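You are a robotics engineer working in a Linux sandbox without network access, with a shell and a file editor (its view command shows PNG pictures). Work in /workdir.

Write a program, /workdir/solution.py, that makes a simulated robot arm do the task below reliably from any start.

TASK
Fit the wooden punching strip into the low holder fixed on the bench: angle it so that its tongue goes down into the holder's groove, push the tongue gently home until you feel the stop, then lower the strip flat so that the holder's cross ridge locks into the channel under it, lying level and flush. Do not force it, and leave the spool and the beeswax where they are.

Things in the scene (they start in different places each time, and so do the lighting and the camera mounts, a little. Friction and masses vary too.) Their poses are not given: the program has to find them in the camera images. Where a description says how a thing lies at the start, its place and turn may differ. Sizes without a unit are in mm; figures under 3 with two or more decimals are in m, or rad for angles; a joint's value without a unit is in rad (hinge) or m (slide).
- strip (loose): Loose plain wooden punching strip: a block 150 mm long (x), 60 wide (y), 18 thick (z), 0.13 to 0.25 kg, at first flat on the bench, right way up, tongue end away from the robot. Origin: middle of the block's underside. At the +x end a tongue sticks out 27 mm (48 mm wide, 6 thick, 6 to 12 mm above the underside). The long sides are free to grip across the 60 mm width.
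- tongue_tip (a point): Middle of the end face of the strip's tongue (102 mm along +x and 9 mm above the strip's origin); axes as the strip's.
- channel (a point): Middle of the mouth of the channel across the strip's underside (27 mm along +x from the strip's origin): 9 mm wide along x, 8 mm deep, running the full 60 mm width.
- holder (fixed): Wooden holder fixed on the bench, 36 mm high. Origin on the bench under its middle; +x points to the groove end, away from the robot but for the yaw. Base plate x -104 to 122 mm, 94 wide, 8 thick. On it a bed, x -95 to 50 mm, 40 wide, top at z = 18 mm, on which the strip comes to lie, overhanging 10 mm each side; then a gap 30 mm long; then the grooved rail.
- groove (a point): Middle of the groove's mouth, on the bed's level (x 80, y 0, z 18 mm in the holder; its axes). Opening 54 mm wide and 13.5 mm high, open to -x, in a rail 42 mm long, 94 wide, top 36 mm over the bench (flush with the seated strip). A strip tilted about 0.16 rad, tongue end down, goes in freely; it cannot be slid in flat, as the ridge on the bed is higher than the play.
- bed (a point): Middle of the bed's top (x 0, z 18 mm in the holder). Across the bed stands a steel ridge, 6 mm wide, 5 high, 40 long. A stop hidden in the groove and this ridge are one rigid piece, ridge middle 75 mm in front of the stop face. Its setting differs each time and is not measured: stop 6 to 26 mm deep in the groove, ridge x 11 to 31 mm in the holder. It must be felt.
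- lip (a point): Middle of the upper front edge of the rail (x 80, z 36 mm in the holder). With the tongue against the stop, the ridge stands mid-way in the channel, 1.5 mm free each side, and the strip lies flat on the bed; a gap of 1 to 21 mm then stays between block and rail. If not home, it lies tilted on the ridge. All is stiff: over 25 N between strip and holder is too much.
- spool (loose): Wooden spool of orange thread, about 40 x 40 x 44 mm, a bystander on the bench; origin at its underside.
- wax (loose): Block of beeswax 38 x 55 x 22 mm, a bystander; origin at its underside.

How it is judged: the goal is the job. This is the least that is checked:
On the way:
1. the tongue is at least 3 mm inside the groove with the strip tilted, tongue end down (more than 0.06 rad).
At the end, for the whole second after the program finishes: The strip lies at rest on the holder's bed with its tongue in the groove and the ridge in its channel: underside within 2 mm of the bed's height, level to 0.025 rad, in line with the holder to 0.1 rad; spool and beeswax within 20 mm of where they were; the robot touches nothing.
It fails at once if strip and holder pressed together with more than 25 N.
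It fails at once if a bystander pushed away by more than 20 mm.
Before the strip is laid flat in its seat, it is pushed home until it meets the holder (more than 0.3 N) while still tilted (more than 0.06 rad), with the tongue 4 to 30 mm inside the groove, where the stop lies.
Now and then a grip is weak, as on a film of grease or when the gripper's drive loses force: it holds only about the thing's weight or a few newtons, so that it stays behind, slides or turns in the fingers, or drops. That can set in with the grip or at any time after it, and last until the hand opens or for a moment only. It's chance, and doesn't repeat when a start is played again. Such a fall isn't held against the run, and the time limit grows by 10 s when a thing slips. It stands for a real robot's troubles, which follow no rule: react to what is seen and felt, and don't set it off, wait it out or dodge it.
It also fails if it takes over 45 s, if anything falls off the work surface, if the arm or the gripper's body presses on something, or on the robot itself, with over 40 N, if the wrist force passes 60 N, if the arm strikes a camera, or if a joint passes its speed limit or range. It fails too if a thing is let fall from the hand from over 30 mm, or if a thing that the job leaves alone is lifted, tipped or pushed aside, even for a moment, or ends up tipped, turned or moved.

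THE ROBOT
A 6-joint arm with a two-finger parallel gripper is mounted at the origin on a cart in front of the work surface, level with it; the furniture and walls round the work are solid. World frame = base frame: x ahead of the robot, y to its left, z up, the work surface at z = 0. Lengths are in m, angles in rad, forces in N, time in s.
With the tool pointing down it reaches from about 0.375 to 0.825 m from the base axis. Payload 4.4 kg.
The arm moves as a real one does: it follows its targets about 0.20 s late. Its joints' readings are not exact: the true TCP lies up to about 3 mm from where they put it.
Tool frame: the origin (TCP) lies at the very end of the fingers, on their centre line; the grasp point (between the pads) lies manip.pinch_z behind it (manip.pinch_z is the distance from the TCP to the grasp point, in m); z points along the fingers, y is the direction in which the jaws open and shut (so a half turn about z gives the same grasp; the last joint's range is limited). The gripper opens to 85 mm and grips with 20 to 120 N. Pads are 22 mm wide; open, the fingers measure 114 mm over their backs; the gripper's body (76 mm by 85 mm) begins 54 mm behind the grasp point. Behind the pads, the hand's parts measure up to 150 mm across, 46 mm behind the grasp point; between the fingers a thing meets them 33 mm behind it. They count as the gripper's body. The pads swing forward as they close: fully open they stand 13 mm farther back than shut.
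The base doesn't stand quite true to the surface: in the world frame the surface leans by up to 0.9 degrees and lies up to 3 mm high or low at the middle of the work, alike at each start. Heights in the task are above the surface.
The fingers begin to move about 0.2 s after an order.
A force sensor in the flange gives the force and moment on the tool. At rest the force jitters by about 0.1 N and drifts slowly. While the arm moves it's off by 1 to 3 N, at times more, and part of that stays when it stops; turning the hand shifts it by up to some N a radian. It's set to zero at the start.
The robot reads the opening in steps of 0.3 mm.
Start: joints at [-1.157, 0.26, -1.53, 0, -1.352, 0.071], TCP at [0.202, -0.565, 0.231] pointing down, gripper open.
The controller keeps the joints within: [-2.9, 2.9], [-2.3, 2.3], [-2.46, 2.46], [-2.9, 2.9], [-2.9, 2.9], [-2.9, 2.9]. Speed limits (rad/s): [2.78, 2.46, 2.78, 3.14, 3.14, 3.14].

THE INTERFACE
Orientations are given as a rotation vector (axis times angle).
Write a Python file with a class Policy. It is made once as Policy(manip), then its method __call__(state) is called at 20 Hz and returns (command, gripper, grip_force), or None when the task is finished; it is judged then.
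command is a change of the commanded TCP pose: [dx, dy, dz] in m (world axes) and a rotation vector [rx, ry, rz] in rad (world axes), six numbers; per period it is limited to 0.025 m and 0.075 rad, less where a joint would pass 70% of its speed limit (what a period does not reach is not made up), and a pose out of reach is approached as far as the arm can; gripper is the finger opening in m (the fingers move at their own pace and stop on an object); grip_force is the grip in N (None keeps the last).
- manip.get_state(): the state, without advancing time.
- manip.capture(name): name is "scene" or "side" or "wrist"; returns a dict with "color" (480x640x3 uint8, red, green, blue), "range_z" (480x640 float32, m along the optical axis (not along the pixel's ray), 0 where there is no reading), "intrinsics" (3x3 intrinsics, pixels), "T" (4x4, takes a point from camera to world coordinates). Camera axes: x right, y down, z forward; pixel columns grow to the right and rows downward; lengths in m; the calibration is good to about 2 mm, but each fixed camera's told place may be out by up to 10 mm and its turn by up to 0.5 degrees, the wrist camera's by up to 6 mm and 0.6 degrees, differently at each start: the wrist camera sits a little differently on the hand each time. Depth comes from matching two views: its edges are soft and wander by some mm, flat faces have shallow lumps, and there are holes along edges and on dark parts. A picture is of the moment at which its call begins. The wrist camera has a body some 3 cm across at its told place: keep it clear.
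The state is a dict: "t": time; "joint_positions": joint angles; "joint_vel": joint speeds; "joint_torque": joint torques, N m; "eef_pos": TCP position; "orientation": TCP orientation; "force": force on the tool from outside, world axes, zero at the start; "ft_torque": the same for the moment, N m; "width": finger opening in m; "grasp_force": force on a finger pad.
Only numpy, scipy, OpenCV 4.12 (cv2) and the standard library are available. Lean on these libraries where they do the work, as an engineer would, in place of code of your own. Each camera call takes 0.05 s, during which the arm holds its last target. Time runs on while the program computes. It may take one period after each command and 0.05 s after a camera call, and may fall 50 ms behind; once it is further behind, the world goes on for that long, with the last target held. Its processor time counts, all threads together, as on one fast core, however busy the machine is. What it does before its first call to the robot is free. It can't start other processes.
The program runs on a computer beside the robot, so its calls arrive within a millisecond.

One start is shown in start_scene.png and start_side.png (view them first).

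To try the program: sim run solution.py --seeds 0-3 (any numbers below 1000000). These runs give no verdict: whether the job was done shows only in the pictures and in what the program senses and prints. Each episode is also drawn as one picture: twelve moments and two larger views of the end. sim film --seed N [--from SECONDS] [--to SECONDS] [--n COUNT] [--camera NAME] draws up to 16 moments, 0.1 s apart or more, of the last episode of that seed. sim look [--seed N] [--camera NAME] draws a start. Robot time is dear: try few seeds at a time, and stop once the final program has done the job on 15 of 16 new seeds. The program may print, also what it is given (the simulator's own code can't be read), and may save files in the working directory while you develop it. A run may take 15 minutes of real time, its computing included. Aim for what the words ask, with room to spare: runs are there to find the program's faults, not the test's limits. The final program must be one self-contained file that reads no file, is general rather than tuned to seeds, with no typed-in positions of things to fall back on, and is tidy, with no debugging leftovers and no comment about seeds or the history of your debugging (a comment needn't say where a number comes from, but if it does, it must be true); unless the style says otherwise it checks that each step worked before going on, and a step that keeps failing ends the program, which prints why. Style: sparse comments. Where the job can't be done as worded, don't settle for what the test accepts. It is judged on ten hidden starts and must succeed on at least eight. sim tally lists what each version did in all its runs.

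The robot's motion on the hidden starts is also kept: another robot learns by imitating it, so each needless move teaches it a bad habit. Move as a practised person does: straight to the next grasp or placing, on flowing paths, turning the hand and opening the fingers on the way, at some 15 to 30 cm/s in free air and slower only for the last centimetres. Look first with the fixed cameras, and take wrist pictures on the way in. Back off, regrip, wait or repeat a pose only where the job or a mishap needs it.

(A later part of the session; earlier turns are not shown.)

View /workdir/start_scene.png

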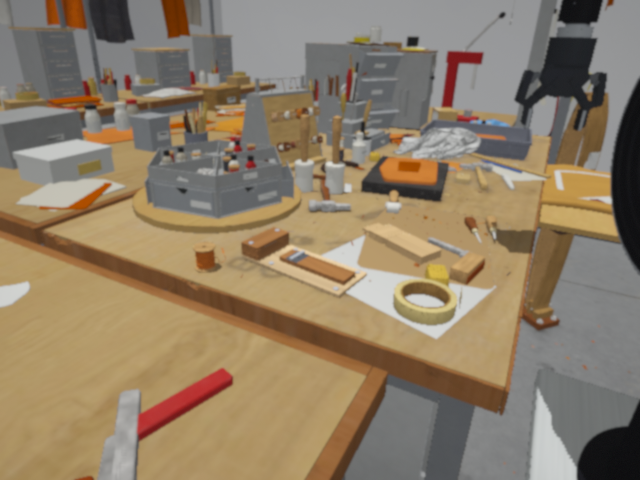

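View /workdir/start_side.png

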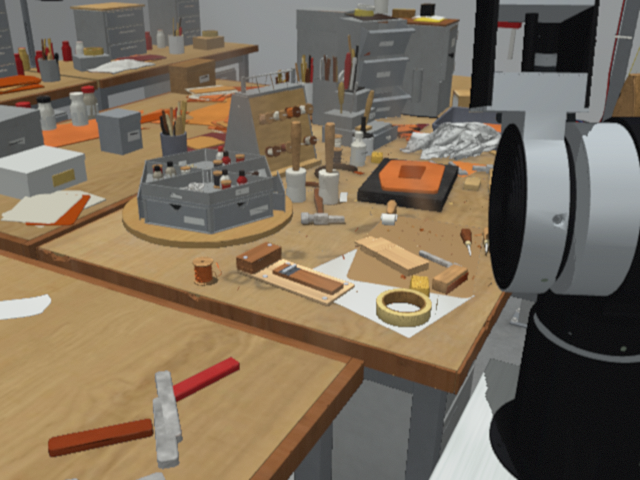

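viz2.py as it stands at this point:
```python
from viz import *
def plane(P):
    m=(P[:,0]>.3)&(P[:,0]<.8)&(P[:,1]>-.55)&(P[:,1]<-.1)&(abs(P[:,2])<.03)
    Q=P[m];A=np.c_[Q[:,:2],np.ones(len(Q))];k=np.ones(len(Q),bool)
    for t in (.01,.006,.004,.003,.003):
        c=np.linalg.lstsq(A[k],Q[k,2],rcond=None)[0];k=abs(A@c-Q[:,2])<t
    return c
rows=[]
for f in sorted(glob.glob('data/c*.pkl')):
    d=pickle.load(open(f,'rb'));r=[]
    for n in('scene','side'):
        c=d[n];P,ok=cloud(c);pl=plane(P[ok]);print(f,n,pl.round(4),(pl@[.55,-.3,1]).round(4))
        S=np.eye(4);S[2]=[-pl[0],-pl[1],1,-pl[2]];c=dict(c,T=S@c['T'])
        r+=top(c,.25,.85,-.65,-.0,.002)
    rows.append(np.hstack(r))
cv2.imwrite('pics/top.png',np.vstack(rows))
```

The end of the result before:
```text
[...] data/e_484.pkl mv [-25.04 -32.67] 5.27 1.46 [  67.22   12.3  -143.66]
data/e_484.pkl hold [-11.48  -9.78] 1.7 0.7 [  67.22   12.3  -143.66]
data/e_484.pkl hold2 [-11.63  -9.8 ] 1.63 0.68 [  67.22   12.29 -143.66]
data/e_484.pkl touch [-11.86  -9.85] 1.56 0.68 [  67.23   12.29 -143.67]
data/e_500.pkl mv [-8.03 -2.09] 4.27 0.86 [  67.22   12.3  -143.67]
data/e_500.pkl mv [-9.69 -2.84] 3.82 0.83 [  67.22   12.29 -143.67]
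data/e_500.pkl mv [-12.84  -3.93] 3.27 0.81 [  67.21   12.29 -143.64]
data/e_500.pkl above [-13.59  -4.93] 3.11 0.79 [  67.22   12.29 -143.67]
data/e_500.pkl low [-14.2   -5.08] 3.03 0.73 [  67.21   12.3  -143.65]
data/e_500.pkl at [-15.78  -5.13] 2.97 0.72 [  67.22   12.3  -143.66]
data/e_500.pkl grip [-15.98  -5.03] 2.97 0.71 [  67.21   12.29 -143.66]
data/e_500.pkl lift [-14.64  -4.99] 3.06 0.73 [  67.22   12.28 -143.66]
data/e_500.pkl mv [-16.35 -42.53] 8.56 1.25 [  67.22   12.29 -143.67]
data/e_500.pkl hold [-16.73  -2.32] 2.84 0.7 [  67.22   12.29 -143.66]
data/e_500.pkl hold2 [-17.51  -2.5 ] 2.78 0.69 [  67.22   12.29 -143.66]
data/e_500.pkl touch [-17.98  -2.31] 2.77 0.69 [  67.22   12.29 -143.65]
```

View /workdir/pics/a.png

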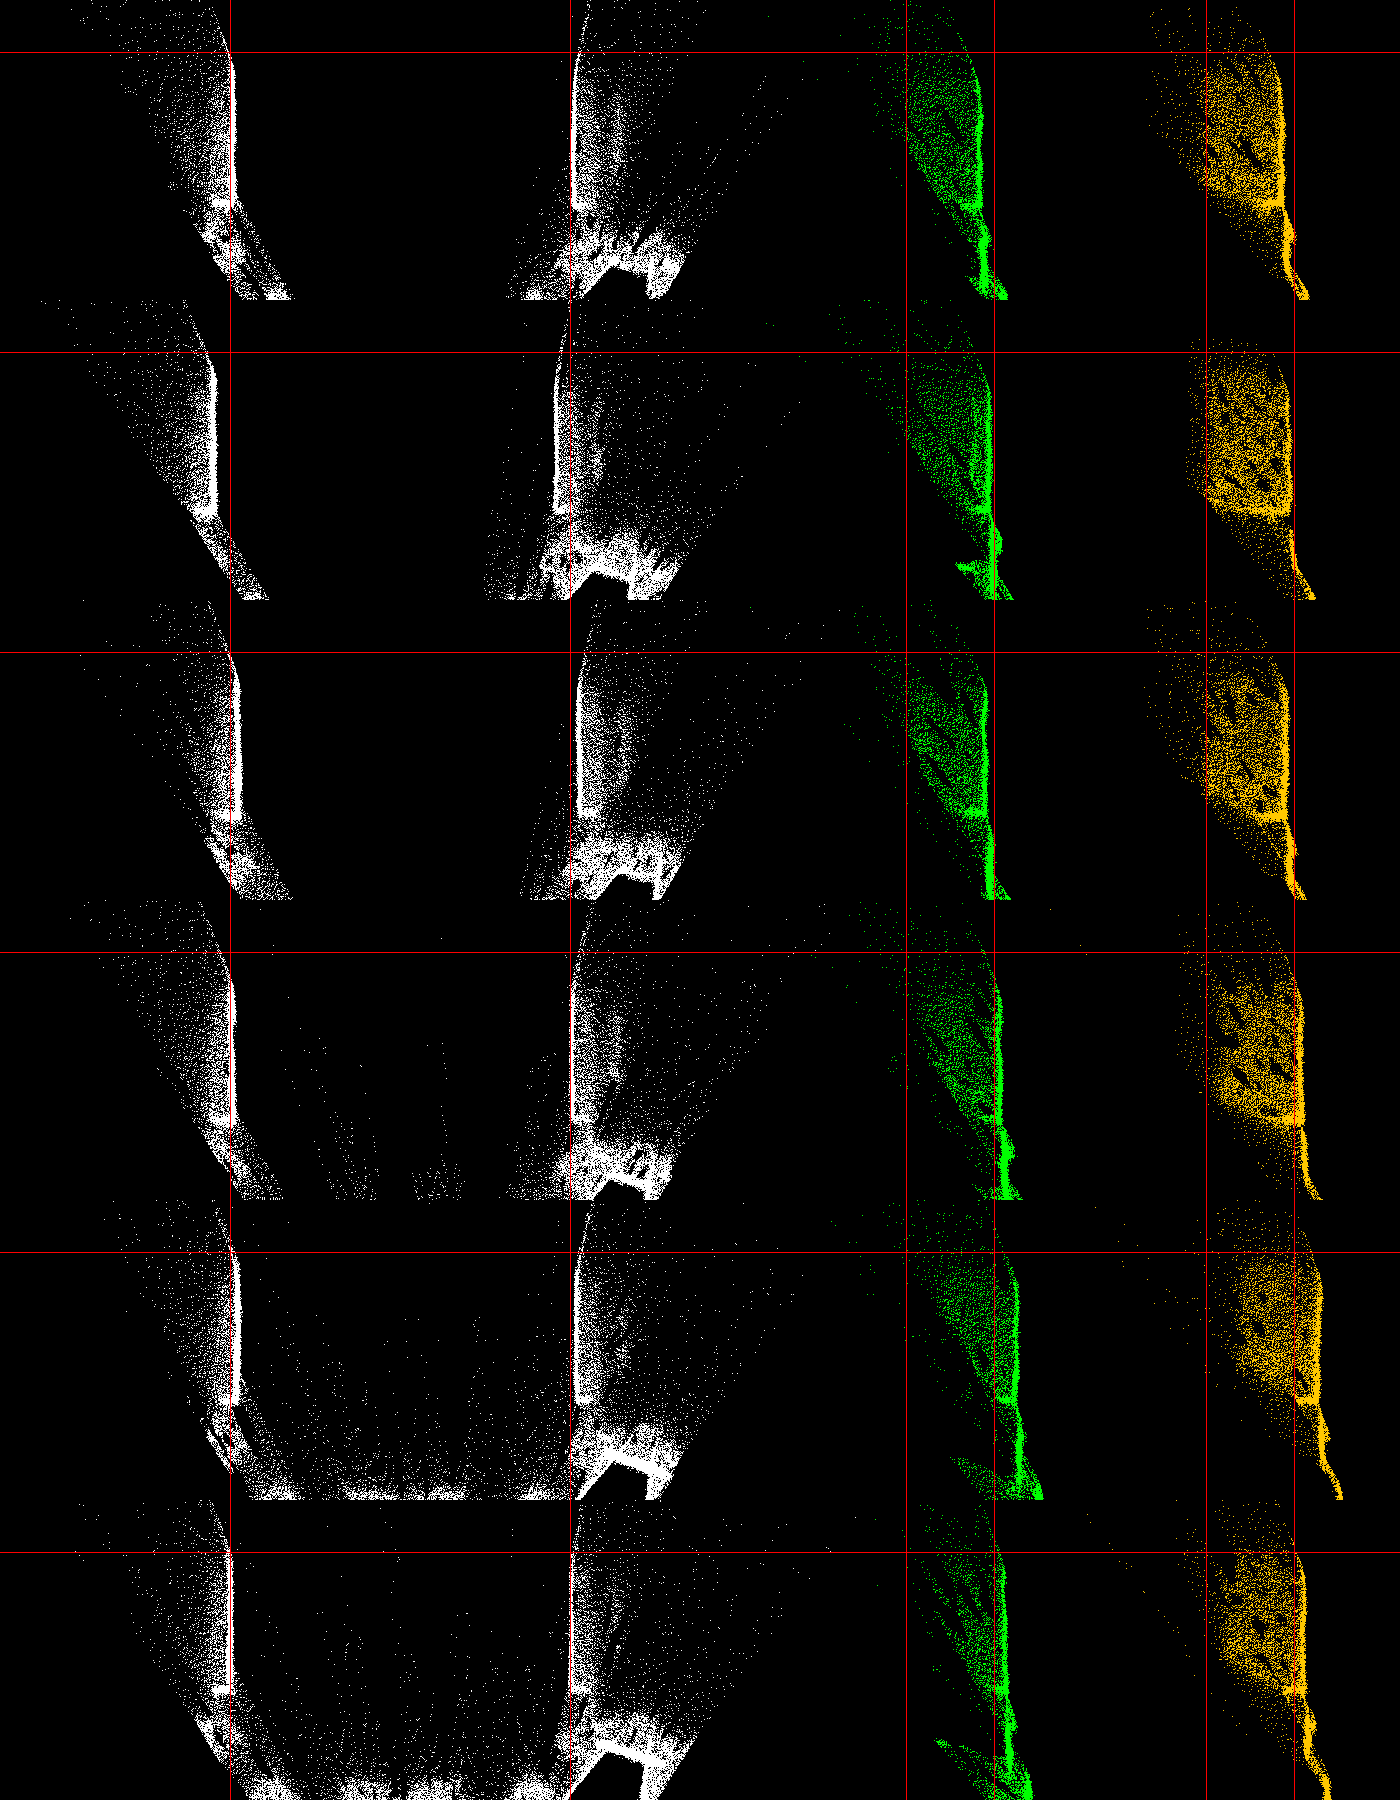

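```bash
cd /workdir; cat > p_vision.py <<'E'
"""Fit the punching strip into its holder: find, grasp, angle in, feel the stop, lay flat."""
import cv2
import numpy as np
from scipy import fft, ndimage
from scipy.spatial.transform import Rotation

cv2.setNumThreads(1)
MM = 1e-3

# Boxes: x from, x to, half width, top.
STRIP = np.array([[-75, 75, 30, 18], [75, 102, 24, 12]]) * MM
HOLDER = np.array([[-104, 122, 47, 8], [-95, 50, 20, 18], [80, 122, 47, 36]]) * MM
TIP = np.array([102, 0, 9]) * MM
MOUTH_X, BED_Z, LIP_Z = 80 * MM, 18 * MM, 31.5 * MM
PAD_FRONT, PAD_HEEL = 11 * MM, -50.5 * MM


def pose(p=(0, 0, 0), rotvec=(0, 0, 0)):
    T = np.eye(4)
    T[:3, :3] = Rotation.from_rotvec(rotvec).as_matrix()
    T[:3, 3] = p
    return T


def rotvec(R):
    return Rotation.from_matrix(R[:3, :3]).as_rotvec()


def apply(T, points):
    return points @ T[:3, :3].T + T[:3, 3]


def difference(A, B):
    """Shift and turn, in world axes, that take pose B to pose A."""
    return np.r_[A[:3, 3] - B[:3, 3], rotvec(A[:3, :3] @ B[:3, :3].T)]


def displaced(T, d):
    out = pose(T[:3, 3] + d[:3], d[3:])
    out[:3, :3] = out[:3, :3] @ T[:3, :3]
    return out


def yaw_of(T):
    return np.arctan2(T[1, 0], T[0, 0])


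inv, norm = np.linalg.inv, np.linalg.norm


class View:
    """A depth picture and the camera's pose."""

    def __init__(self, picture, T):
        self.depth, self.K, self.T = picture["range_z"], picture["intrinsics"], T

    def cloud(self, step):
        z = self.depth[::step, ::step]
        v, u = np.nonzero(z)
        rays = np.c_[u * step, v * step, np.ones(len(u))] @ inv(self.K).T
        return apply(self.T, rays * z[v, u, None])

    def probe(self, frame, points):
        """What is seen on the rays through the points, in their frame; NaN where nothing is."""
        M = inv(self.T) @ frame
        c = apply(M, points)
        rays = c / np.maximum(c[..., 2:], 0.01)
        u, v = np.rint(np.moveaxis(rays @ self.K.T, -1, 0)[:2]).astype(int)
        rows, cols = self.depth.shape
        z = self.depth[v.clip(0, rows - 1), u.clip(0, cols - 1)]
        ok = (z > 0) & (u >= 0) & (u < cols) & (v >= 0) & (v < rows)
        return apply(inv(M), rays * np.where(ok, z, np.nan)[..., None])


def peak(values):
    counts, bins = np.histogram(values, np.arange(values.min() - MM, values.max() + MM, 0.1 * MM))
    return bins[ndimage.gaussian_filter1d(counts.astype(float), 4).argmax()] + 0.05 * MM


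def mount_shift(points):
    """Error of the wrist camera's told place, from the open pads as seen in the tool frame."""
    x, y, z = points.T
    pads = (abs(x) < 0.022) & (abs(abs(y) - 0.045) < 0.014)
    middle = pads & (abs(z + 0.034) < 0.008)
    if min(np.sum(middle & (y > 0)), np.sum(middle & (y < 0))) < 100:
        return np.zeros(3)
    front = peak(x[middle])
    left, right = peak(y[middle & (y > 0)]), peak(y[middle & (y < 0)])
    centre = (left + right) / 2
    heel = ((abs(x - front + 0.005) < 0.003) & (abs(abs(y - centre) - 0.046) < 0.003)
            & (abs(z - PAD_HEEL) < 0.008))
    height = peak(z[heel]) - PAD_HEEL if heel.sum() > 20 else 0.0
    return np.array([front - PAD_FRONT, centre, height]).clip(-0.008, 0.008)


def fit_plane(points, start, tolerances):
    """Robust z = a x + b y + c, starting from a level plane at the given height."""
    A = np.c_[points[:, :2], np.ones(len(points))]
    plane = np.array([0, 0, start])
    for tolerance in tolerances:
        near = abs(A @ plane - points[:, 2]) < tolerance
        if near.sum() > 10:
            plane = np.linalg.lstsq(A[near], points[near, 2], rcond=None)[0]
    return plane


def bench_plane(points):
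    points = points[abs(points[:, 2]) < 0.035]
    return fit_plane(points, np.percentile(points[:, 2], 35), np.array([12, 8, 5, 4, 3, 2]) * MM)


def on_plane(plane, x, y, yaw):
    tilt = np.arctan([plane[1], -plane[0], 0])
    return pose([x, y, plane @ [x, y, 1]], tilt) @ pose(rotvec=[0, 0, yaw])


class Finder:
    """Searches a height map of the arm's workspace for a shape made of boxes."""
    CELL = 0.005
    CORNER = np.array([0.22, -0.72])
    SHAPE = (144, 288)

    def __init__(self, boxes):
        self.yaws = np.arange(-1.2, 1.21, 0.1)
        X, Y = np.meshgrid(*(fft.fftfreq(n, 1 / n) * self.CELL for n in self.SHAPE), indexing="ij")
        self.kernels = []
        for yaw in self.yaws:
            x, y = X * np.cos(yaw) + Y * np.sin(yaw), Y * np.cos(yaw) - X * np.sin(yaw)
            height, mask = np.zeros((2, *self.SHAPE), np.float32)
            for x0, x1, half, top in boxes:
                height[(x > x0) & (x < x1) & (abs(y) < half)] = top
                mask[(x > x0 - 0.016) & (x < x1 + 0.016) & (abs(y) < half + 0.016)] = 1
            height = ndimage.gaussian_filter(height, 1.0, mode="wrap") * mask
            self.kernels.append(fft.rfft2(np.stack([mask, height, height ** 2]) / mask.sum()).conj())

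    @classmethod
    def inside(cls, points):
        cells = (points[:, :2] - cls.CORNER) / cls.CELL
        return points[(cells >= 0).all(1) & (cells < cls.SHAPE).all(1)]

    @classmethod
    def height_map(cls, clouds):
        total, weight = np.zeros((2, *cls.SHAPE), np.float32)
        for points in map(cls.inside, clouds):
            cells = np.ravel_multi_index(((points[:, :2] - cls.CORNER) / cls.CELL).astype(int).T, cls.SHAPE)
            count = np.bincount(cells, minlength=total.size).reshape(cls.SHAPE)
            summed = np.bincount(cells, points[:, 2], total.size).reshape(cls.SHAPE)
            total += summed / np.maximum(count, 1)
            weight += count > 0
        return total / np.maximum(weight, 1), weight / len(clouds)

    def find(self, height, weight, allowed=True):
        """Best x, y and yaw, and the rms height error there."""
        w, wh, whh = fft.rfft2(np.stack([weight, weight * height, weight * height ** 2]))
        best = (np.inf, 0, 0, 0)
        for yaw, (mask, model, model2) in zip(self.yaws, self.kernels):
            seen, error = fft.irfft2(np.stack([w * mask, whh * mask - 2 * wh * model + w * model2]), self.SHAPE)
            error = np.where((seen > 0.45) & allowed, error / np.maximum(seen, 0.45), np.inf)
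            cell = np.unravel_index(error.argmin(), self.SHAPE)
            best = min(best, (error[cell], *(self.CORNER + (np.array(cell) + 0.5) * self.CELL), yaw))
        return best[1:], np.sqrt(abs(best[0]))


def face(x0, x1, y0, y1, z, step=6):
    x, y = np.meshgrid(np.arange(x0, x1 + 0.1, step), np.arange(y0, y1 + 0.1, step))
    return np.c_[x.ravel(), y.ravel(), np.full(x.size, z)] * MM


def end_edge(x, y0, y1, z, sign, drop):
    return [[x, y, z, sign, 0, 0, drop] for y in np.arange(y0, y1 + 0.1, 4)]


def side_edges(x0, x1, half, z, drop):
    return [[x, s * half, z, 0, s, 0, drop] for x in np.arange(x0, x1 + 0.1, 6) for s in (-1, 1)]


class Model:
    """Sample points on a thing's top faces and on their edges (place, outward normal, least drop)."""

    def __init__(self, faces, edges):
        edges = np.array(edges, float)
        self.faces = np.vstack(faces)
        self.edges, self.normals, self.drops = edges[:, :3] * MM, edges[:, 3:6], edges[:, 6] * MM

    def face_errors(self, view, T):
        return view.probe(T, self.faces)[:, 2] - self.faces[:, 2]

    def edge_errors(self, view, T, reach):
        """Outward offset of each edge: where the height has made half its step down."""
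        offsets = np.linspace(-reach, reach, 33)
        seen = view.probe(T, self.edges[:, None] + offsets[:, None] * self.normals[:, None])
        height = seen[..., 2] - self.edges[:, 2:]
        rows, margin = np.arange(len(height)), max(3, round(16 * 3.5 * MM / reach))
        on_top = abs(height) < 2.5 * MM
        fall = ((height < -self.drops[:, None] / 2) & (on_top.cumsum(1) >= 3)).argmax(1)
        inner = height[rows, (fall - margin).clip(0)]
        outer = height[rows, (fall + margin).clip(max=32)]
        half = (inner + outer) / 2
        near = abs(np.arange(33) - fall[:, None]) <= margin
        k = ((height < half[:, None]) & near).argmax(1).clip(1)
        before, after = height[rows, k - 1], height[rows, k]
        share = ((before - half) / np.maximum(before - after, 1e-6)).clip(0, 1)
        ray = offsets[k - 1] + share * (offsets[1] - offsets[0])
        point = seen[rows, k - 1] + share[:, None] * (seen[rows, k] - seen[rows, k - 1])
        wall = np.sum((point - self.edges) * self.normals, 1)
        ok = (fall > 1) & (abs(inner) < 2.5 * MM) & (inner - outer > 0.55 * self.drops)
        return np.where(ok, np.minimum(ray, wall), np.nan)

    def fit(self, view, T, covariance, reaches):
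        """Refine pose T against the view; returns it, its covariance and the matching samples' counts."""
        points = np.vstack([self.faces, self.edges])
        normals = np.vstack([np.tile([0, 0, 1.0], (len(self.faces), 1)), self.normals])
        J = np.c_[normals, np.cross(points, normals)]
        is_edge = np.arange(len(J)) >= len(self.faces)
        prior, total = inv(covariance), np.zeros(6)
        for reach in reaches:
            r = np.r_[self.face_errors(view, T), self.edge_errors(view, T, reach)]
            gate = np.where(is_edge, 0.8, 0.5) * reach
            weight = np.nan_to_num(np.maximum(1 - (r / gate) ** 2, 0) ** 2)
            JW = J.T * weight / (1.5 * MM) ** 2
            information = JW @ J + prior
            step = np.linalg.solve(information, JW @ np.nan_to_num(r) - prior @ total)
            T, total = T @ pose(step[:3], step[3:]), total + step
        good = weight > 0.6
        return T, inv(information), np.sum(good & ~is_edge), np.sum(good & is_edge)


STRIP_MODEL = Model(
    [face(-69, 69, -24, 24, 18), face(82, 97, -18, 18, 12)],
    side_edges(-69, 69, 30, 18, 10) + side_edges(82, 97, 24, 12, 8) + end_edge(-75, -24, 24, 18, -1, 10)
    + end_edge(75, -20, 20, 18, 1, 6) + end_edge(102, -18, 18, 12, 1, 8))
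HOLDER_MODEL = Model(
    [face(-96, 72, -41, -29, 8), face(-96, 72, 29, 41, 8), face(-88, 2, -12, 12, 18),
     face(86, 116, -24, 24, 36), face(-100, 110, -110, -62, 0, 12), face(-100, 110, 62, 110, 0, 12)],
    side_edges(-96, 72, 47, 8, 8) + side_edges(-88, 2, 20, 18, 10) + side_edges(86, 116, 47, 36, 20)
    + end_edge(-104, -42, -26, 8, -1, 8) + end_edge(-104, 26, 42, 8, -1, 8) + end_edge(-95, -14, 14, 18, -1, 10)
    + end_edge(50, -14, 14, 18, 1, 10) + end_edge(80, -40, 40, 36, -1, 12)
    + end_edge(122, -40, -16, 36, 1, 20) + end_edge(122, 16, 40, 36, 1, 20))


def spread(shift, lift, tilt, turn):
    return np.diag(np.square([shift, shift, lift, tilt, tilt, turn]))


class Track:
    """A resting thing's pose, refined by each wrist picture that shows enough of it."""

    def __init__(self, model, T):
        self.model, self.T, self.camera = model, T, None
        self.covariance = spread(0.012, 0.004, 0.02, 0.08)

    def known(self):
        return self.covariance[0, 0] + self.covariance[1, 1] < 0.003 ** 2

    def update(self, view):
        covariance = self.covariance
        if self.camera is not None:
            moved = difference(view.T, self.camera)
            shift, turn = 0.3 * MM + 0.012 * norm(moved[:3]), 0.001 + 0.02 * norm(moved[3:])
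            covariance = covariance + spread(shift, shift, 0.002 + turn, turn)
        reaches = [8, 6, 6] if self.known() else [24, 24, 16, 12, 8, 6, 6]
        T, covariance, faces, edges = self.model.fit(view, self.T, covariance, np.array(reaches) * MM)
        if faces < 60 or edges < (8 if self.known() else 45):
            return False
        self.T, self.covariance, self.camera = T, covariance, view.T
        return True
E
cat > t1.py <<'E'
from p_vision import *
import pickle,glob,time
np.set_printoptions(precision=2,suppress=True,linewidth=200)
Th=lambda st:pose(st['eef_pos'],st['orientation'])
FH,FS=Finder(HOLDER),Finder(STRIP)
sh={}
for f in sorted(glob.glob('data/c*.pkl')):
    d=pickle.load(open(f,'rb'));c=d['wrist'];t=time.time()
    s=mount_shift(View(c,inv(Th(d['st']))@c['T']).cloud(1));sh[f[6]]=s
    cl=[]
    for n in('scene','side'):
        P=Finder.inside(View(d[n],d[n]['T']).cloud(1));P=P[P[:,2]<.15];pl=bench_plane(P[::20]);P[:,2]=np.clip(P[:,2]-P[:,:2]@pl[:2]-pl[2],-.01,.05);cl.append(P)
    h,w=Finder.height_map(cl);a=FH.find(h,w);b=FS.find(h,w)
    print(f,s*1e3,np.array(a[0])*1e3,round(a[1]*1e3,1),np.array(b[0])*1e3,round(b[1]*1e3,1),time.time()-t)
def show(T): return np.r_[T[:3,3],rotvec(T)]*1e3
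for f,k in(('459','2'),('484','0'),('500','1')):
    log,pics,co=pickle.load(open('data/e_%s.pkl'%f,'rb'))
    H=Track(HOLDER_MODEL,on_plane(np.zeros(3),*co[0][1:]));S=Track(STRIP_MODEL,on_plane(np.zeros(3),*co[1][1:]));G=None
    print(show(H.T),show(S.T))
    for n,st,c in pics:
        T=c['T'].copy();T[:3,3]-=Th(st)[:3,:3]@sh[k];v=View(c,T);t=time.time()
        a=H.update(v);t=time.time()-t
        print('%6s'%n,int(a),show(H.T),np.sqrt(np.diag(H.covariance))[:3]*1e3,'%.0fms'%(t*1e3),end=' | ')
        if n=='grip':G=inv(Th(st))@S.T
        if G is None: print(int(S.update(v)),show(S.T))
        else:
            T,_,nf,ne=STRIP_MODEL.fit(v,Th(st)@G,spread(.005,.005,.05,.05),np.array([16,10,6,6])*MM);G=inv(Th(st))@T
            print('G',show(pose(rotvec=[np.pi,0,0])@G),nf,ne)
E
OMP_NUM_THREADS=1 python3 t1.py
```

```text
data/c0_884.pkl [-3.45  0.76 -0.48] [ 487.5 -352.5  100. ] 5.2 [ 537.5 -212.5    0. ] 3.6 0.6225993633270264
data/c1_882.pkl [-1.35 -3.84 -2.22] [ 502.5 -357.5  200. ] 4.3 [ 517.5 -217.5 -100. ] 3.2 0.35172176361083984
data/c2_883.pkl [-2.24  2.12 -3.42] [ 462.5 -202.5  100. ] 6.0 [ 487.5 -352.5  300. ] 3.5 0.351121187210083
data/c3_887.pkl [ 1.39  0.4  -4.42] [ 467.5 -407.5    0. ] 5.0 [ 562.5 -167.5 -200. ] 3.2 0.35764598846435547
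data/c4_920.pkl [5.66 1.77 0.44] [ 477.5 -412.5 -100. ] 4.9 [ 507.5 -242.5 -600. ] 3.5 0.44939637184143066
data/c5_918.pkl [2.46 0.22 3.04] [ 552.5 -242.5 -200. ] 4.2 [ 512.5 -387.5  200. ] 4.0 0.3516547679901123
[ 460. -204.    0.    0.    0.  100.] [ 488. -352.    0.    0.    0.  300.]
    mv 0 [ 460. -204.    0.    0.    0.  100.] [12. 12.  4.] 17ms | 0 [ 488. -352.    0.    0.    0.  300.]
    mv 0 [ 460. -204.    0.    0.    0.  100.] [12. 12.  4.] 24ms | 0 [ 488. -352.    0.    0.    0.  300.]
    mv 0 [ 460. -204.    0.    0.    0.  100.] [12. 12.  4.] 20ms | 1 [ 494.89 -350.54    1.36    3.47   10.45  262.58]
 above 1 [ 462.34 -195.9     1.77   -1.49   15.34   46.21] [0.5  0.26 0.22] 21ms | 1 [ 494.88 -351.01    0.97    3.11   14.7   264.46]
   low 1 [ 462.36 -196.36    1.55   -1.33   16.48   45.8 ] [1.35 0.44 0.4 ] 9ms | 1 [ 495.24 -351.1     0.88    1.65   14.62  264.33]
    at 0 [ 462.36 -196.36    1.55   -1.33   16.48   45.8 ] [1.35 0.44 0.4 ] 10ms | 1 [ 495.29 -351.54    0.77    0.56   14.76  264.74]
  grip 0 [ 462.36 -196.36    1.55   -1.33   16.48   45.8 ] [1.35 0.44 0.4 ] 10ms | G [  6.9   -0.09  -2.41   2.86  17.59 -31.45] 178 39
  lift 1 [ 462.38 -196.48    1.57   -1.91   15.31   45.3 ] [1.42 0.29 0.35] 10ms | G [  6.85   0.06  -2.81   6.63  19.58 -35.32] 180 19
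    mv 1 [ 462.87 -196.27    1.47   -0.58   14.69   46.94] [0.59 0.26 0.27] 10ms | G [ 6.29  0.51 -5.63  8.62 62.57 -2.89] 180 28
  hold 1 [ 462.85 -196.02    1.15    1.14   11.54   48.79] [1.72 0.31 0.14] 9ms | G [ 6.03  0.34 -5.59  8.73 64.67  1.57] 175 21
 hold2 1 [ 462.84 -195.95    0.97    1.09   11.44   49.64] [1.8  0.27 0.14] 9ms | G [ 6.95  0.4  -5.01 11.61  6.6  -0.35] 191 27
 touch 1 [ 462.83 -196.12    0.96    1.97   12.74   50.93] [1.85 0.28 0.14] 10ms | G [  10.26    0.36   -3.46   10.09 -129.52    0.48] 193 34
[ 484. -352.    0.    0.    0.  100.] [ 536. -212.    0.    0.    0.   -0.]
    mv 1 [ 480.28 -358.94    1.5    -9.89   15.54  106.02] [0.37 0.25 0.13] 21ms | 0 [ 536. -212.    0.    0.    0.   -0.]
    mv 1 [ 481.81 -358.84    2.22   -8.94   14.35   99.33] [0.29 0.18 0.09] 9ms | 0 [ 536. -212.    0.    0.    0.   -0.]
    mv 1 [ 482.1  -357.91    2.74   -9.46   13.46   97.25] [0.25 0.17 0.08] 10ms | 1 [ 532.89 -221.27    0.77   -9.45   12.11   34.55]
 above 1 [ 482.37 -356.77    2.84   -8.45   12.14   98.81] [0.28 0.23 0.11] 9ms | 1 [ 533.2  -220.48    0.95   -7.23    9.87   33.03]
   low 1 [ 482.4  -356.57    2.55   -8.25   13.11   98.9 ] [0.51 0.48 0.3 ] 10ms | 1 [ 533.02 -220.11    0.61   -9.96    9.82   32.65]
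    at 0 [ 482.4  -356.57    2.55   -8.25   13.11   98.9 ] [0.51 0.48 0.3 ] 10ms | 1 [ 533.08 -219.71    0.37  -10.05    8.53   32.42]
  grip 0 [ 482.4  -356.57    2.55   -8.25   13.11   98.9 ] [0.51 0.48 0.3 ] 10ms | G [ -3.19  -0.43  -2.88 -10.35   8.93   9.44] 178 34
  lift 1 [ 482.31 -356.85    2.61   -7.45   12.22   98.54] [0.36 0.4  0.25] 12ms | G [ -3.38  -0.39  -3.07 -11.18  12.69   9.58] 180 21
    mv 1 [ 482.34 -356.56    2.37   -6.45   10.85   98.47] [0.33 0.31 0.15] 10ms | G [ -3.31  -0.54  -3.06 -10.5   13.04  11.03] 176 23
  hold 1 [ 482.37 -356.93    1.75   -7.95   11.99   98.64] [1.78 0.32 0.13] 9ms | G [-3.28 -0.48 -3.09 -8.68 10.82 11.26] 178 23
 hold2 1 [ 482.36 -356.88    1.6    -8.34   12.26   97.64] [1.86 0.27 0.13] 10ms | G [ -3.29  -0.73  -2.96 -10.7   14.53  15.62] 177 26
 touch 1 [ 482.36 -356.84    1.66   -9.03   12.32   96.89] [1.89 0.26 0.13] 10ms | G [ -2.95  -0.34  -3.04 -10.1  -12.39   9.94] 179 24
[ 500. -356.    0.    0.    0.  200.] [ 516. -216.    0.    0.    0.   -0.]
    mv 1 [ 495.77 -352.27    1.76   -1.84   12.49  208.51] [0.36 0.38 0.22] 24ms | 0 [ 516. -216.    0.    0.    0.   -0.]
    mv 1 [ 497.01 -352.99    1.61   -2.14   13.22  201.43] [0.33 0.21 0.12] 10ms | 0 [ 516. -216.    0.    0.    0.   -0.]
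    mv 1 [ 498.26 -352.89    1.54   -2.06   11.61  198.2 ] [0.3  0.19 0.09] 11ms | 1 [ 513.91 -212.03    0.94   -3.4    12.07  -39.2 ]
 above 1 [ 498.58 -352.85    1.32   -0.34   13.41  195.73] [0.27 0.17 0.09] 10ms | 1 [ 514.82 -212.08    0.74   -2.06   12.14  -43.83]
   low 1 [ 498.62 -353.44    1.14   -1.18   13.68  196.08] [0.42 0.32 0.2 ] 12ms | 1 [ 514.69 -212.18    0.51   -2.12   11.61  -41.18]
    at 1 [ 498.86 -353.14    1.16   -1.75   14.13  196.23] [0.72 0.4  0.3 ] 10ms | 1 [ 514.75 -212.22    0.45   -3.09   11.67  -40.52]
  grip 1 [ 498.87 -353.15    1.12   -0.34   14.44  196.31] [0.78 0.36 0.28] 10ms | G [ -1.67   0.04  -2.67  -3.03  13.72 -23.64] 175 38
  lift 1 [ 498.58 -353.36    1.14    0.92   13.3   196.4 ] [0.33 0.3  0.16] 10ms | G [ -1.74   0.02  -3.    -0.64  13.51 -21.85] 173 27
    mv 1 [ 498.35 -353.16    1.2    -1.44   14.94  195.93] [0.29 0.24 0.11] 11ms | G [ -1.76  -0.31  -2.99  -8.21  16.59 -18.26] 176 21
  hold 1 [ 498.29 -352.87    1.03   -1.31   14.01  194.86] [1.61 0.3  0.15] 9ms | G [ -1.64   0.04  -3.06  -6.06  13.41 -23.56] 177 26
 hold2 1 [ 498.35 -353.18    0.89   -1.65   15.54  195.25] [1.69 0.25 0.14] 10ms | G [ -1.63   0.03  -2.93   2.28  13.7  -21.54] 172 30
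 touch 1 [ 498.35 -353.16    0.98   -0.08   17.93  195.36] [1.74 0.23 0.14] 10ms | G [ -1.01  -0.07  -2.95  -5.84 -30.91 -17.68] 174 32
```

```bash
cd /workdir; cat > p_control.py <<'E'


GRIP_FORCE, OPEN, SHUT = 22.0, 0.073, 0.045
BALANCE_X = 3.5 * MM
RUN_IN, DEEPEST, CARRY_Z = -9 * MM, 30 * MM, 56 * MM
UP = np.array([0, 0, 1.0])
FLIP = pose(rotvec=[np.pi, 0, 0])
# Lowest points of the fingers and the hand, in the tool frame.
HAND = np.array([[sx * x, sy * y, z] for sx in (-1, 0, 1) for sy in (-1, 1) for x, y, z in
                 [(11, 30, -5.5), (11, 37, -5.5), (11, 44, -9), (14, 52, -35), (20, 75, -64), (38, 43, -72)]]) * MM


def holder_height(points, margin):
    """Height of the holder, or else of the bench, under points given in the holder's frame."""
    x, y, height = points[:, 0], abs(points[:, 1]), np.zeros(len(points))
    for x0, x1, half, top in [*HOLDER, np.array([8, 34, 20, 23]) * MM]:
        over = (x > x0 - margin) & (x < x1 + margin) & (y < half + margin)
        height[over] = np.maximum(height[over], top)
    return height


def plan_grasp(strip, holder):
    """Tool pose in the strip's frame: at the balance point and deep, unless the holder or bench is in the way."""
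    roll = np.arcsin((inv(holder) @ strip)[2, 1])

    def cost(option):
        dx, dz, upright = option
        points = apply(inv(holder) @ strip @ grasp(*option), HAND)
        clearance = np.min(points[:, 2] - holder_height(points, 2 * MM))
        return 20 * max(2.5 * MM - clearance, 0) + 0.2 * abs(dx) + dz + 0.02 * upright * (abs(roll) + 0.01)

    def grasp(dx, dz, upright):
        return pose([BALANCE_X + dx, 0, dz - MM], [-upright * roll, 0, 0]) @ FLIP

    options = [(dx * MM, dz * MM, upright) for dx in (0, -15, 15, -30, 30) for dz in (0, 3, 6) for upright in (0, 0.5)]
    return grasp(*min(options, key=cost))


def entry_tilt(depth):
    """The tilt eases off as the tongue goes in, so that no joint has to reverse, and stick, at the stop."""
    return 0.255 - 4.0 * depth


def in_groove(depth, tilt):
    """Strip pose in the holder's frame, the tongue mid-way between the lip and the floor or bed."""
    slope = np.tan(tilt)
    highest = LIP_Z - 3 * MM - depth * slope
    lowest = max(BED_Z + 3 * MM, BED_Z + TIP[2] - (MOUTH_X + depth - HOLDER[1, 1]) * slope)
    share = np.interp(tilt, [0, 0.04], [0.1, 0.5])
    return tip_pose([MOUTH_X + depth, 0, lowest + share * (highest - lowest)], [0, tilt, 0])


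def tip_pose(tip, turn):
    return pose(tip, turn) @ pose(-TIP)


def rounded(points, radius):
    """A polyline with its corners rounded, as a function of the share of its length."""
    points = np.asarray(points, float)
    s = np.linspace(0, 1, 15)[:, None]
    dense = [points[:1]]
    for a, b, c in zip(points, points[1:], points[2:]):
        before, after = (b + (q - b) * min(radius / max(norm(q - b), 1e-6), 1 if end else 0.5)
                         for q, end in ((a, (a == points[0]).all()), (c, (c == points[-1]).all())))
        dense.append((1 - s) ** 2 * before + 2 * s * (1 - s) * b + s ** 2 * after)
    dense = np.vstack([*dense, points[-1:]])
    length = np.r_[0, np.cumsum(norm(np.diff(dense, axis=0), axis=1) + 1e-9)]
    return lambda u: np.array([np.interp(u * length[-1], length, axis) for axis in dense.T])


def ease(u, start=0.0, end=1.0):
    u = np.clip((u - start) / (end - start), 0, 1)
    return u * u * (3 - 2 * u)


class Mishap(Exception):
    """A step went wrong in a way that another try may mend."""


class Dropped(Mishap):
    """The strip is no longer in the hand."""


class Policy:
    def __init__(self, manip):
        self.strip_finder, self.holder_finder = Finder(STRIP), Finder(HOLDER)
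        self.manip = manip
        self.steps = self.job()
        self.command = None
        self.opening = 0.085
        self.forces = []
        self.held = None
        self.slipped = self.felt_stop = False
        self.last_picture = -np.inf

    def __call__(self, state):
        self.state, self.hand = state, pose(state["eef_pos"], state["orientation"])
        self.forces.append(state["force"])
        if self.command is None:
            self.command = self.hand
        target = next(self.steps, None)
        if target is None:
            return None
        step = difference(target, self.command)
        shift, turn = norm(step[:3]) / 0.024, norm(step[3:]) / 0.07
        step /= max(1, shift, turn, (shift + turn) / 1.4)
        self.command = displaced(self.command, step)
        return step, self.opening, GRIP_FORCE

    def job(self):
        if not self.survey():
            print("Stopped: the fixed cameras show no strip and holder.")
            return
        for _ in range(5):
            try:
                if self.held is None:
                    yield from self.pick()
                yield from self.carry()
                yield from self.fit_in()
                yield from self.release()
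                if self.seated():
                    print("The strip is seated.")
                    return
                raise Dropped("the strip does not lie in its seat")
            except Mishap as mishap:
                print(f"{self.state['t']:.1f} s: {mishap}.")
                if not (yield from self.recover(mishap)):
                    print("Stopped: the strip cannot be found.")
                    return
                if self.held is None and self.seated():
                    yield from self.release()
                    print("The strip is seated.")
                    return
        print("Stopped: five tries failed.")

    # Seeing and feeling

    def survey(self):
        clouds, planes = [], []
        for name in ("scene", "side"):
            picture = self.manip.capture(name)
            points = Finder.inside(View(picture, picture["T"]).cloud(2))
            points = points[points[:, 2] < 0.15]
            planes.append(self.work_plane(points))
            points[:, 2] = (points[:, 2] - points[:, :2] @ planes[-1][:2] - planes[-1][2]).clip(-0.01, 0.05)
            clouds.append(points)
        height, weight = Finder.height_map(clouds)
        holder, holder_error = self.holder_finder.find(height, weight)
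        self.holder = Track(HOLDER_MODEL, on_plane(np.zeros(3), *holder))
        strip, strip_error = self.strip_finder.find(height, weight, ~Finder.near(holder[:2], 0.06))
        self.strip = Track(STRIP_MODEL, on_plane(np.zeros(3), *strip))
        hand = self.tool_pose()
        picture = self.manip.capture("wrist")
        self.mount = inv(hand) @ picture["T"]
        self.mount[:3, 3] -= mount_shift(View(picture, self.mount).cloud(1))
        return max(holder_error, strip_error) < 0.009

    def tool_pose(self):
        state = self.manip.get_state()
        return pose(state["eef_pos"], state["orientation"])

    def now(self):
        return self.manip.get_state()["t"]

    def look(self):
        self.last_picture = self.now()
        camera = self.tool_pose() @ self.mount
        return View(self.manip.capture("wrist"), camera)

    def picture_due(self, interval):
        return self.state["t"] - self.last_picture > interval - 0.01

    def steady_force(self, count=6):
        return np.median(self.forces[-count:], axis=0)

    def placing(self):
        """Depth of the tongue's tip in the groove, its side offset and height, and the strip's tilt."""
        strip = inv(self.holder.T) @ (self.strip.T if self.held is None else self.hand @ self.held)
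        x, y, z = apply(strip, TIP)
        return x - MOUTH_X, y, z, -np.arcsin(strip[2, 0])

    def tongue_inside(self):
        depth, side, height, _ = self.placing()
        return -2 * MM < depth < DEEPEST and abs(side) < 0.01 and height < LIP_Z

    def seated(self):
        strip = inv(self.holder.T) @ self.strip.T
        return (self.felt_stop and self.tongue_inside() and self.placing()[0] > 2 * MM
                and abs(strip[2, 3] - BED_Z) < 2 * MM and norm(strip[2, :2]) < 0.02)

    def check_grip(self, view=None):
        """Raises if the strip is gone; with a picture, returns its pose in the hand."""
        if self.state["width"] < 0.054:
            raise Dropped("the strip slipped out of the fingers")
        if view is None:
            return None
        hand = view.T @ inv(self.mount)
        for reaches in ([10, 6, 6], [40, 30, 24, 16, 10, 6, 6]):
            strip, _, faces, edges = STRIP_MODEL.fit(
                view, hand @ self.held, spread(0.003, 0.005, 0.1, 0.02), np.array(reaches) * MM)
            if faces > 100 and edges > 10:
                break
        else:
            raise Dropped("the strip is not seen in the hand")
        self.last_seen = strip
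        held = inv(hand) @ strip
        pads = inv(held)[:3, 3]
        change = difference(inv(held), self.grasp)
        self.slipped = norm(change[:3]) > 4 * MM or norm(change[3:]) > 0.12
        if pads[2] > 12 * MM:
            raise Dropped("the strip stayed behind")
        if pads[2] > 8 * MM or norm(change[3:]) > 0.35:
            self.held = held
            raise Mishap("the strip has slid too far in the fingers")
        return held

    # Moving

    def follow(self, path, speed, each_step=None, end_speed=0.0, slow_tail=0.0):
        """Run along path(u), 0 to 1; changes that each_step makes to it are blended in."""
        knots = np.linspace(0, 1, 41)
        poses = [path(u) for u in knots]
        steps = np.array([difference(b, a) for a, b in zip(poses, poses[1:])])
        length = np.r_[0, np.cumsum(np.hypot(norm(steps[:, :3], axis=1), 0.2 * norm(steps[:, 3:], axis=1)) + 1e-9)]
        done, v, u, last = 0.0, 0.0, 0.0, self.now() - 0.05
        offset = difference(self.command, poses[0])
        while done < length[-1]:
            if each_step:
                planned = displaced(path(u), offset)
                if each_step(length[-1] - done):
                    return
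                offset = difference(planned, path(u))
            now = self.now()
            dt, last = min(now - last, 0.1), now
            left = length[-1] - done
            v = min(v + 0.6 * dt, speed, np.sqrt(end_speed ** 2 + 0.12 * min(left, slow_tail)
                                                  + 0.8 * max(left - slow_tail, 0)))
            done += max(v, 0.006) * dt
            u = np.interp(done, length, knots)
            offset *= np.exp(-dt / 0.15)
            yield displaced(path(u), offset)

    def move(self, goal, speed, each_step=None, slow_tail=0.0):
        start = self.command
        whole = difference(goal, start)
        yield from self.follow(lambda u: displaced(start, u * whole), speed, each_step, slow_tail=slow_tail)

    def hold(self, seconds, until=lambda: False):
        end = self.now() + seconds
        while self.state["t"] < end and not until():
            yield self.command

    def guard(self, limit, what):
        if len(self.forces) > 8 and norm(self.forces[-1] - self.steady_force(9)) > limit:
            raise Mishap(f"{what} met something")

    # The steps of the job

    def pick(self):
        start = self.command
        self.grasp = plan_grasp(self.strip.T, self.holder.T)
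        distance = norm(difference(self.strip.T, start)[:2])
        rise = np.clip(0.6 * distance + 0.02, 0.02, 0.24)

        def path(u):
            goal = self.strip.T @ self.grasp
            whole = difference(goal, start)
            p = (3 * u * (1 - u) ** 2 * whole[:3] * [0.6, 0.6, 0]
                 + 3 * u * u * (1 - u) * (whole[:3] - rise * goal[:3, 2]) + u ** 3 * whole[:3])
            return displaced(start, np.r_[p, ease(u, 0, 0.75) * whole[3:]])

        def watch(left):
            self.guard(12, "the hand")
            if left < 0.15:
                self.opening = OPEN
            if 0.015 < left < 0.42 and self.picture_due(0.3):
                view = self.look()
                self.holder.update(view)
                self.strip.update(view)
            if left < 0.05 and not self.strip.known():
                raise Dropped("the wrist camera does not see the strip")

        yield from self.follow(path, 0.24, watch, slow_tail=0.02)
        self.opening = 0.063
        yield from self.hold(0.3)
        while self.opening > 0.056:
            self.opening -= 0.0003
            yield self.command
        self.opening = SHUT
        yield from self.hold(0.5)
        if not 0.056 < self.state["width"] < 0.063:
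            raise Dropped("the fingers did not close on the strip")
        self.held, self.last_seen, self.slipped = inv(self.hand) @ self.strip.T, self.strip.T, False
        self.grasp = inv(self.held)

    def carry(self):
        start = inv(self.holder.T) @ self.command @ self.held
        tip, turn = apply(start, TIP), rotvec(start)
        goal = apply(in_groove(RUN_IN, entry_tilt(RUN_IN)), TIP)
        tilt = np.array([0, entry_tilt(RUN_IN), 0])
        if self.tongue_inside():
            yield from self.back_out()
            return
        height = max(CARRY_Z, tip[2] + 0.015)
        line = rounded([tip, [*tip[:2], height], [goal[0] - 0.008, 0, height], goal], 0.025)

        def path(u):
            turned = turn + ease(u, 0.08, 0.8) * (1.1 * tilt - turn) - ease(u, 0.8, 1) * 0.1 * tilt
            return self.holder.T @ tip_pose(line(u), turned) @ inv(self.held)

        def watch(left):
            self.check_grip()
            if left < 0.04:
                self.guard(6, "the strip")
            if self.picture_due(0.25):
                view = self.look()
                self.held = self.check_grip(view)
                self.holder.update(view)

        yield from self.follow(path, 0.22, watch, end_speed=0.01, slow_tail=0.02)
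        if not self.holder.known():
            raise Mishap("the wrist camera has not seen the holder")

    def back_out(self):
        """Raise the tail and draw the tongue out of the groove."""
        depth, _, _, tilt = self.placing()
        way = rounded([[depth, 0.2 * tilt], [depth, 0.2 * max(tilt, 0.15)], [RUN_IN, 0.2 * entry_tilt(RUN_IN)]], 0.004)

        def path(u):
            d, scaled_tilt = way(u)
            return self.holder.T @ in_groove(d, scaled_tilt / 0.2) @ inv(self.held)

        def watch(left):
            self.check_grip()
            if self.picture_due(0.3):
                self.held = self.check_grip(self.look())

        yield from self.follow(path, 0.03, watch)

    def fit_in(self):
        """One rolling motion: the tongue goes in until the stop is felt, then the strip is lowered against it."""
        depth, tilt, rate = RUN_IN, entry_tilt(RUN_IN), 0.0
        zero, stop, pressed, last = self.steady_force(), None, 0, self.now() - 0.05
        offset = difference(self.command, self.holder.T @ in_groove(depth, tilt) @ inv(self.held))
        while tilt > 0:
            self.check_grip()
            reached = self.placing()[0]
            if reached < -2 * MM and stop is None:
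                zero = self.steady_force(8)
            force = (self.forces[-1] - zero) @ self.holder.T[:3, :3]
            push, slid = -force[0], 0.0
            self.debug = (depth, tilt, force, stop)
            if self.picture_due(0.4) and not (pressed and stop is None):
                planned = displaced(self.holder.T @ in_groove(depth, tilt) @ inv(self.held), offset)
                view = self.look()
                held = self.check_grip(view)
                if depth < -3 * MM:
                    self.holder.update(view)
                moved = apply(inv(self.held) @ held, TIP) - TIP
                if depth < -3 * MM or abs(moved[0]) > 1.0 * MM or abs(moved[2]) > 1.2 * MM:
                    self.held, slid = held, -moved[0]
                offset = difference(planned, self.holder.T @ in_groove(depth, tilt) @ inv(self.held))
            now = self.now()
            dt, last = min(now - last, 0.1), now
            if stop is None:
                pressed = pressed + 1 if push > 1.6 + 0.5 * abs(force[2]) else 0
                if pressed >= 2 or push > 4 or (slid > MM and push > 0.5):
                    depth = stop = self.placing()[0]
                    if stop < 3.5 * MM:
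                        raise Mishap("the tongue caught at the groove's mouth")
                    self.felt_stop, rate = True, 0.04
                elif reached > DEEPEST or norm(force) > 10:
                    raise Mishap("no stop was felt")
                else:
                    depth += np.interp(depth, [-2 * MM, 4 * MM], [0.012, 0.006]) * dt
                    tilt = entry_tilt(depth)
            if stop is not None:
                if force[2] > 6 or norm(force) > 16:
                    break
                depth += np.clip(0.4 * MM * (3 - push), -3 * MM, 1.2 * MM) * dt
                rate = min(rate + 0.15 * dt, np.interp(tilt, [0, 0.03, 0.1, 0.16], [0.03, 0.07, 0.07, 0.12]))
                tilt = max(tilt - rate * dt, 0)
            offset *= np.exp(-dt / 0.2)
            yield displaced(self.holder.T @ in_groove(depth, tilt) @ inv(self.held), offset)

    def release(self):
        if self.held is not None:
            self.strip = Track(STRIP_MODEL, self.hand @ self.held)
            self.held, self.opening = None, OPEN
            yield from self.hold(1.0, lambda: self.state["width"] > 0.064)
        yield from self.move(displaced(self.command, [0, 0, 0.06, 0, 0, 0]), 0.2)
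        if not self.strip.update(self.look()):
            raise Dropped("the strip is not seen where it was laid")

    def recover(self, mishap):
        return False
        yield
E
python3 - <<'E'
s=open('/workdir/p_vision.py').read()
s=s.replace('''    @classmethod
    def height_map''','''    @classmethod
    def near(cls, place, radius):
        i, j = np.indices(cls.SHAPE)
        return np.hypot(*((np.stack([i, j]).T + 0.5) * cls.CELL + cls.CORNER - place).T) < radius

    @classmethod
    def height_map''')
open('/workdir/p_vision.py','w').write(s)
s=open('/workdir/p_control.py').read()
s=s.replace("self.work_plane(points)","bench_plane(points[::5])")
open('/workdir/p_control.py','w').write(s)
E
cat > p_debug.py <<'E'


import pickle
Base = Policy
class Policy(Base):
    def __init__(s, m):
        super().__init__(m); s.log=[]; s.pics=[]; s.debug=None
    def look(s):
        s.last_picture=s.now(); cam=s.tool_pose()@s.mount; p=s.manip.capture('wrist')
        s.pics.append((s.last_picture,p,cam)); return View(p,cam)
    def __call__(s, st):
        s.debug=None
        try: out=super().__call__(st)
        except Exception:
            import traceback; print(traceback.format_exc()); out=None
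        g=s.steps; names=[]
        while g is not None and hasattr(g,'gi_code'): names.append(g.gi_code.co_name); g=g.gi_yieldfrom
        s.log.append(dict(st=st,cmd=s.command,H=s.holder.T,Hc=s.holder.covariance,S=s.strip.T,G=s.held,pl=s.placing(),dbg=s.debug,ph='/'.join(names[1:]),op=s.opening))
        if out is not None and 'inject' in globals(): out=inject(s,out,names)
        if out is None:
            tag='%d_%d'%(s.log[0]['H'][0,3]*1e3,-s.log[0]['H'][1,3]*1e3)
            print('tag',tag,'end',np.round(np.array(s.placing())*1e3,1))
            pickle.dump((s.log,s.pics),open('/workdir/data/r_%s.pkl'%tag,'wb'))
        return out
E
cat > show.py <<'E'
import pickle,sys
from p_vision import *
np.set_printoptions(precision=1,suppress=True,linewidth=220,floatmode='fixed',sign=' ')
log,pics=pickle.load(open('data/r_%s.pkl'%sys.argv[1],'rb'))
t0,t1,k=(float(a) for a in (sys.argv[2:]+['0','99','1'][len(sys.argv)-2:]))
for l in log[::int(k)]:
    st=l['st']
    if not t0<=st['t']<=t1: continue
    s='%5.2f %-12s'%(st['t'],l['ph'][:12])
    if l['dbg']: d=l['dbg'];s+=' ref %5.1f %3.0f F%s'%(d[0]*1e3,d[1]*1e3,d[2])+(' *' if d[3] else '  ')
    else: s+=' p%s e%s F%s'%(st['eef_pos']*1e3,(st['eef_pos']-l['cmd'][:3,3])*1e3,st['force'])
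    s+=' pl%s w %.1f/%.1f g %.0f qd%s'%(np.array(l['pl'])*1e3,l['op']*1e3,st['width']*1e3,st['grasp_force'],(st['joint_vel']*1e3).round().astype(int))
    print(s)
E
cat > mk.sh <<'E'
cd /workdir; cat p_vision.py p_control.py > solution.py; cat solution.py p_debug.py > dev.py
E
sh mk.sh; sim run dev.py --seeds 1
```

```text
seed 1: ran (15.15 s)
  peaks (forces smoothed over 0.04 s; joint_speed as a share of its limit): {'wrist_N': 22.46, 'joint_speed': 0.21}
  printed:
    13.8 s: the strip is not seen where it was laid.
    Stopped: the strip cannot be found.
    tag 502_352 end [ 8.7 -0.3 27.8  2.6]
seed 1 drawn, picture: /workdir/pics/film_10_1.png
1 run
```

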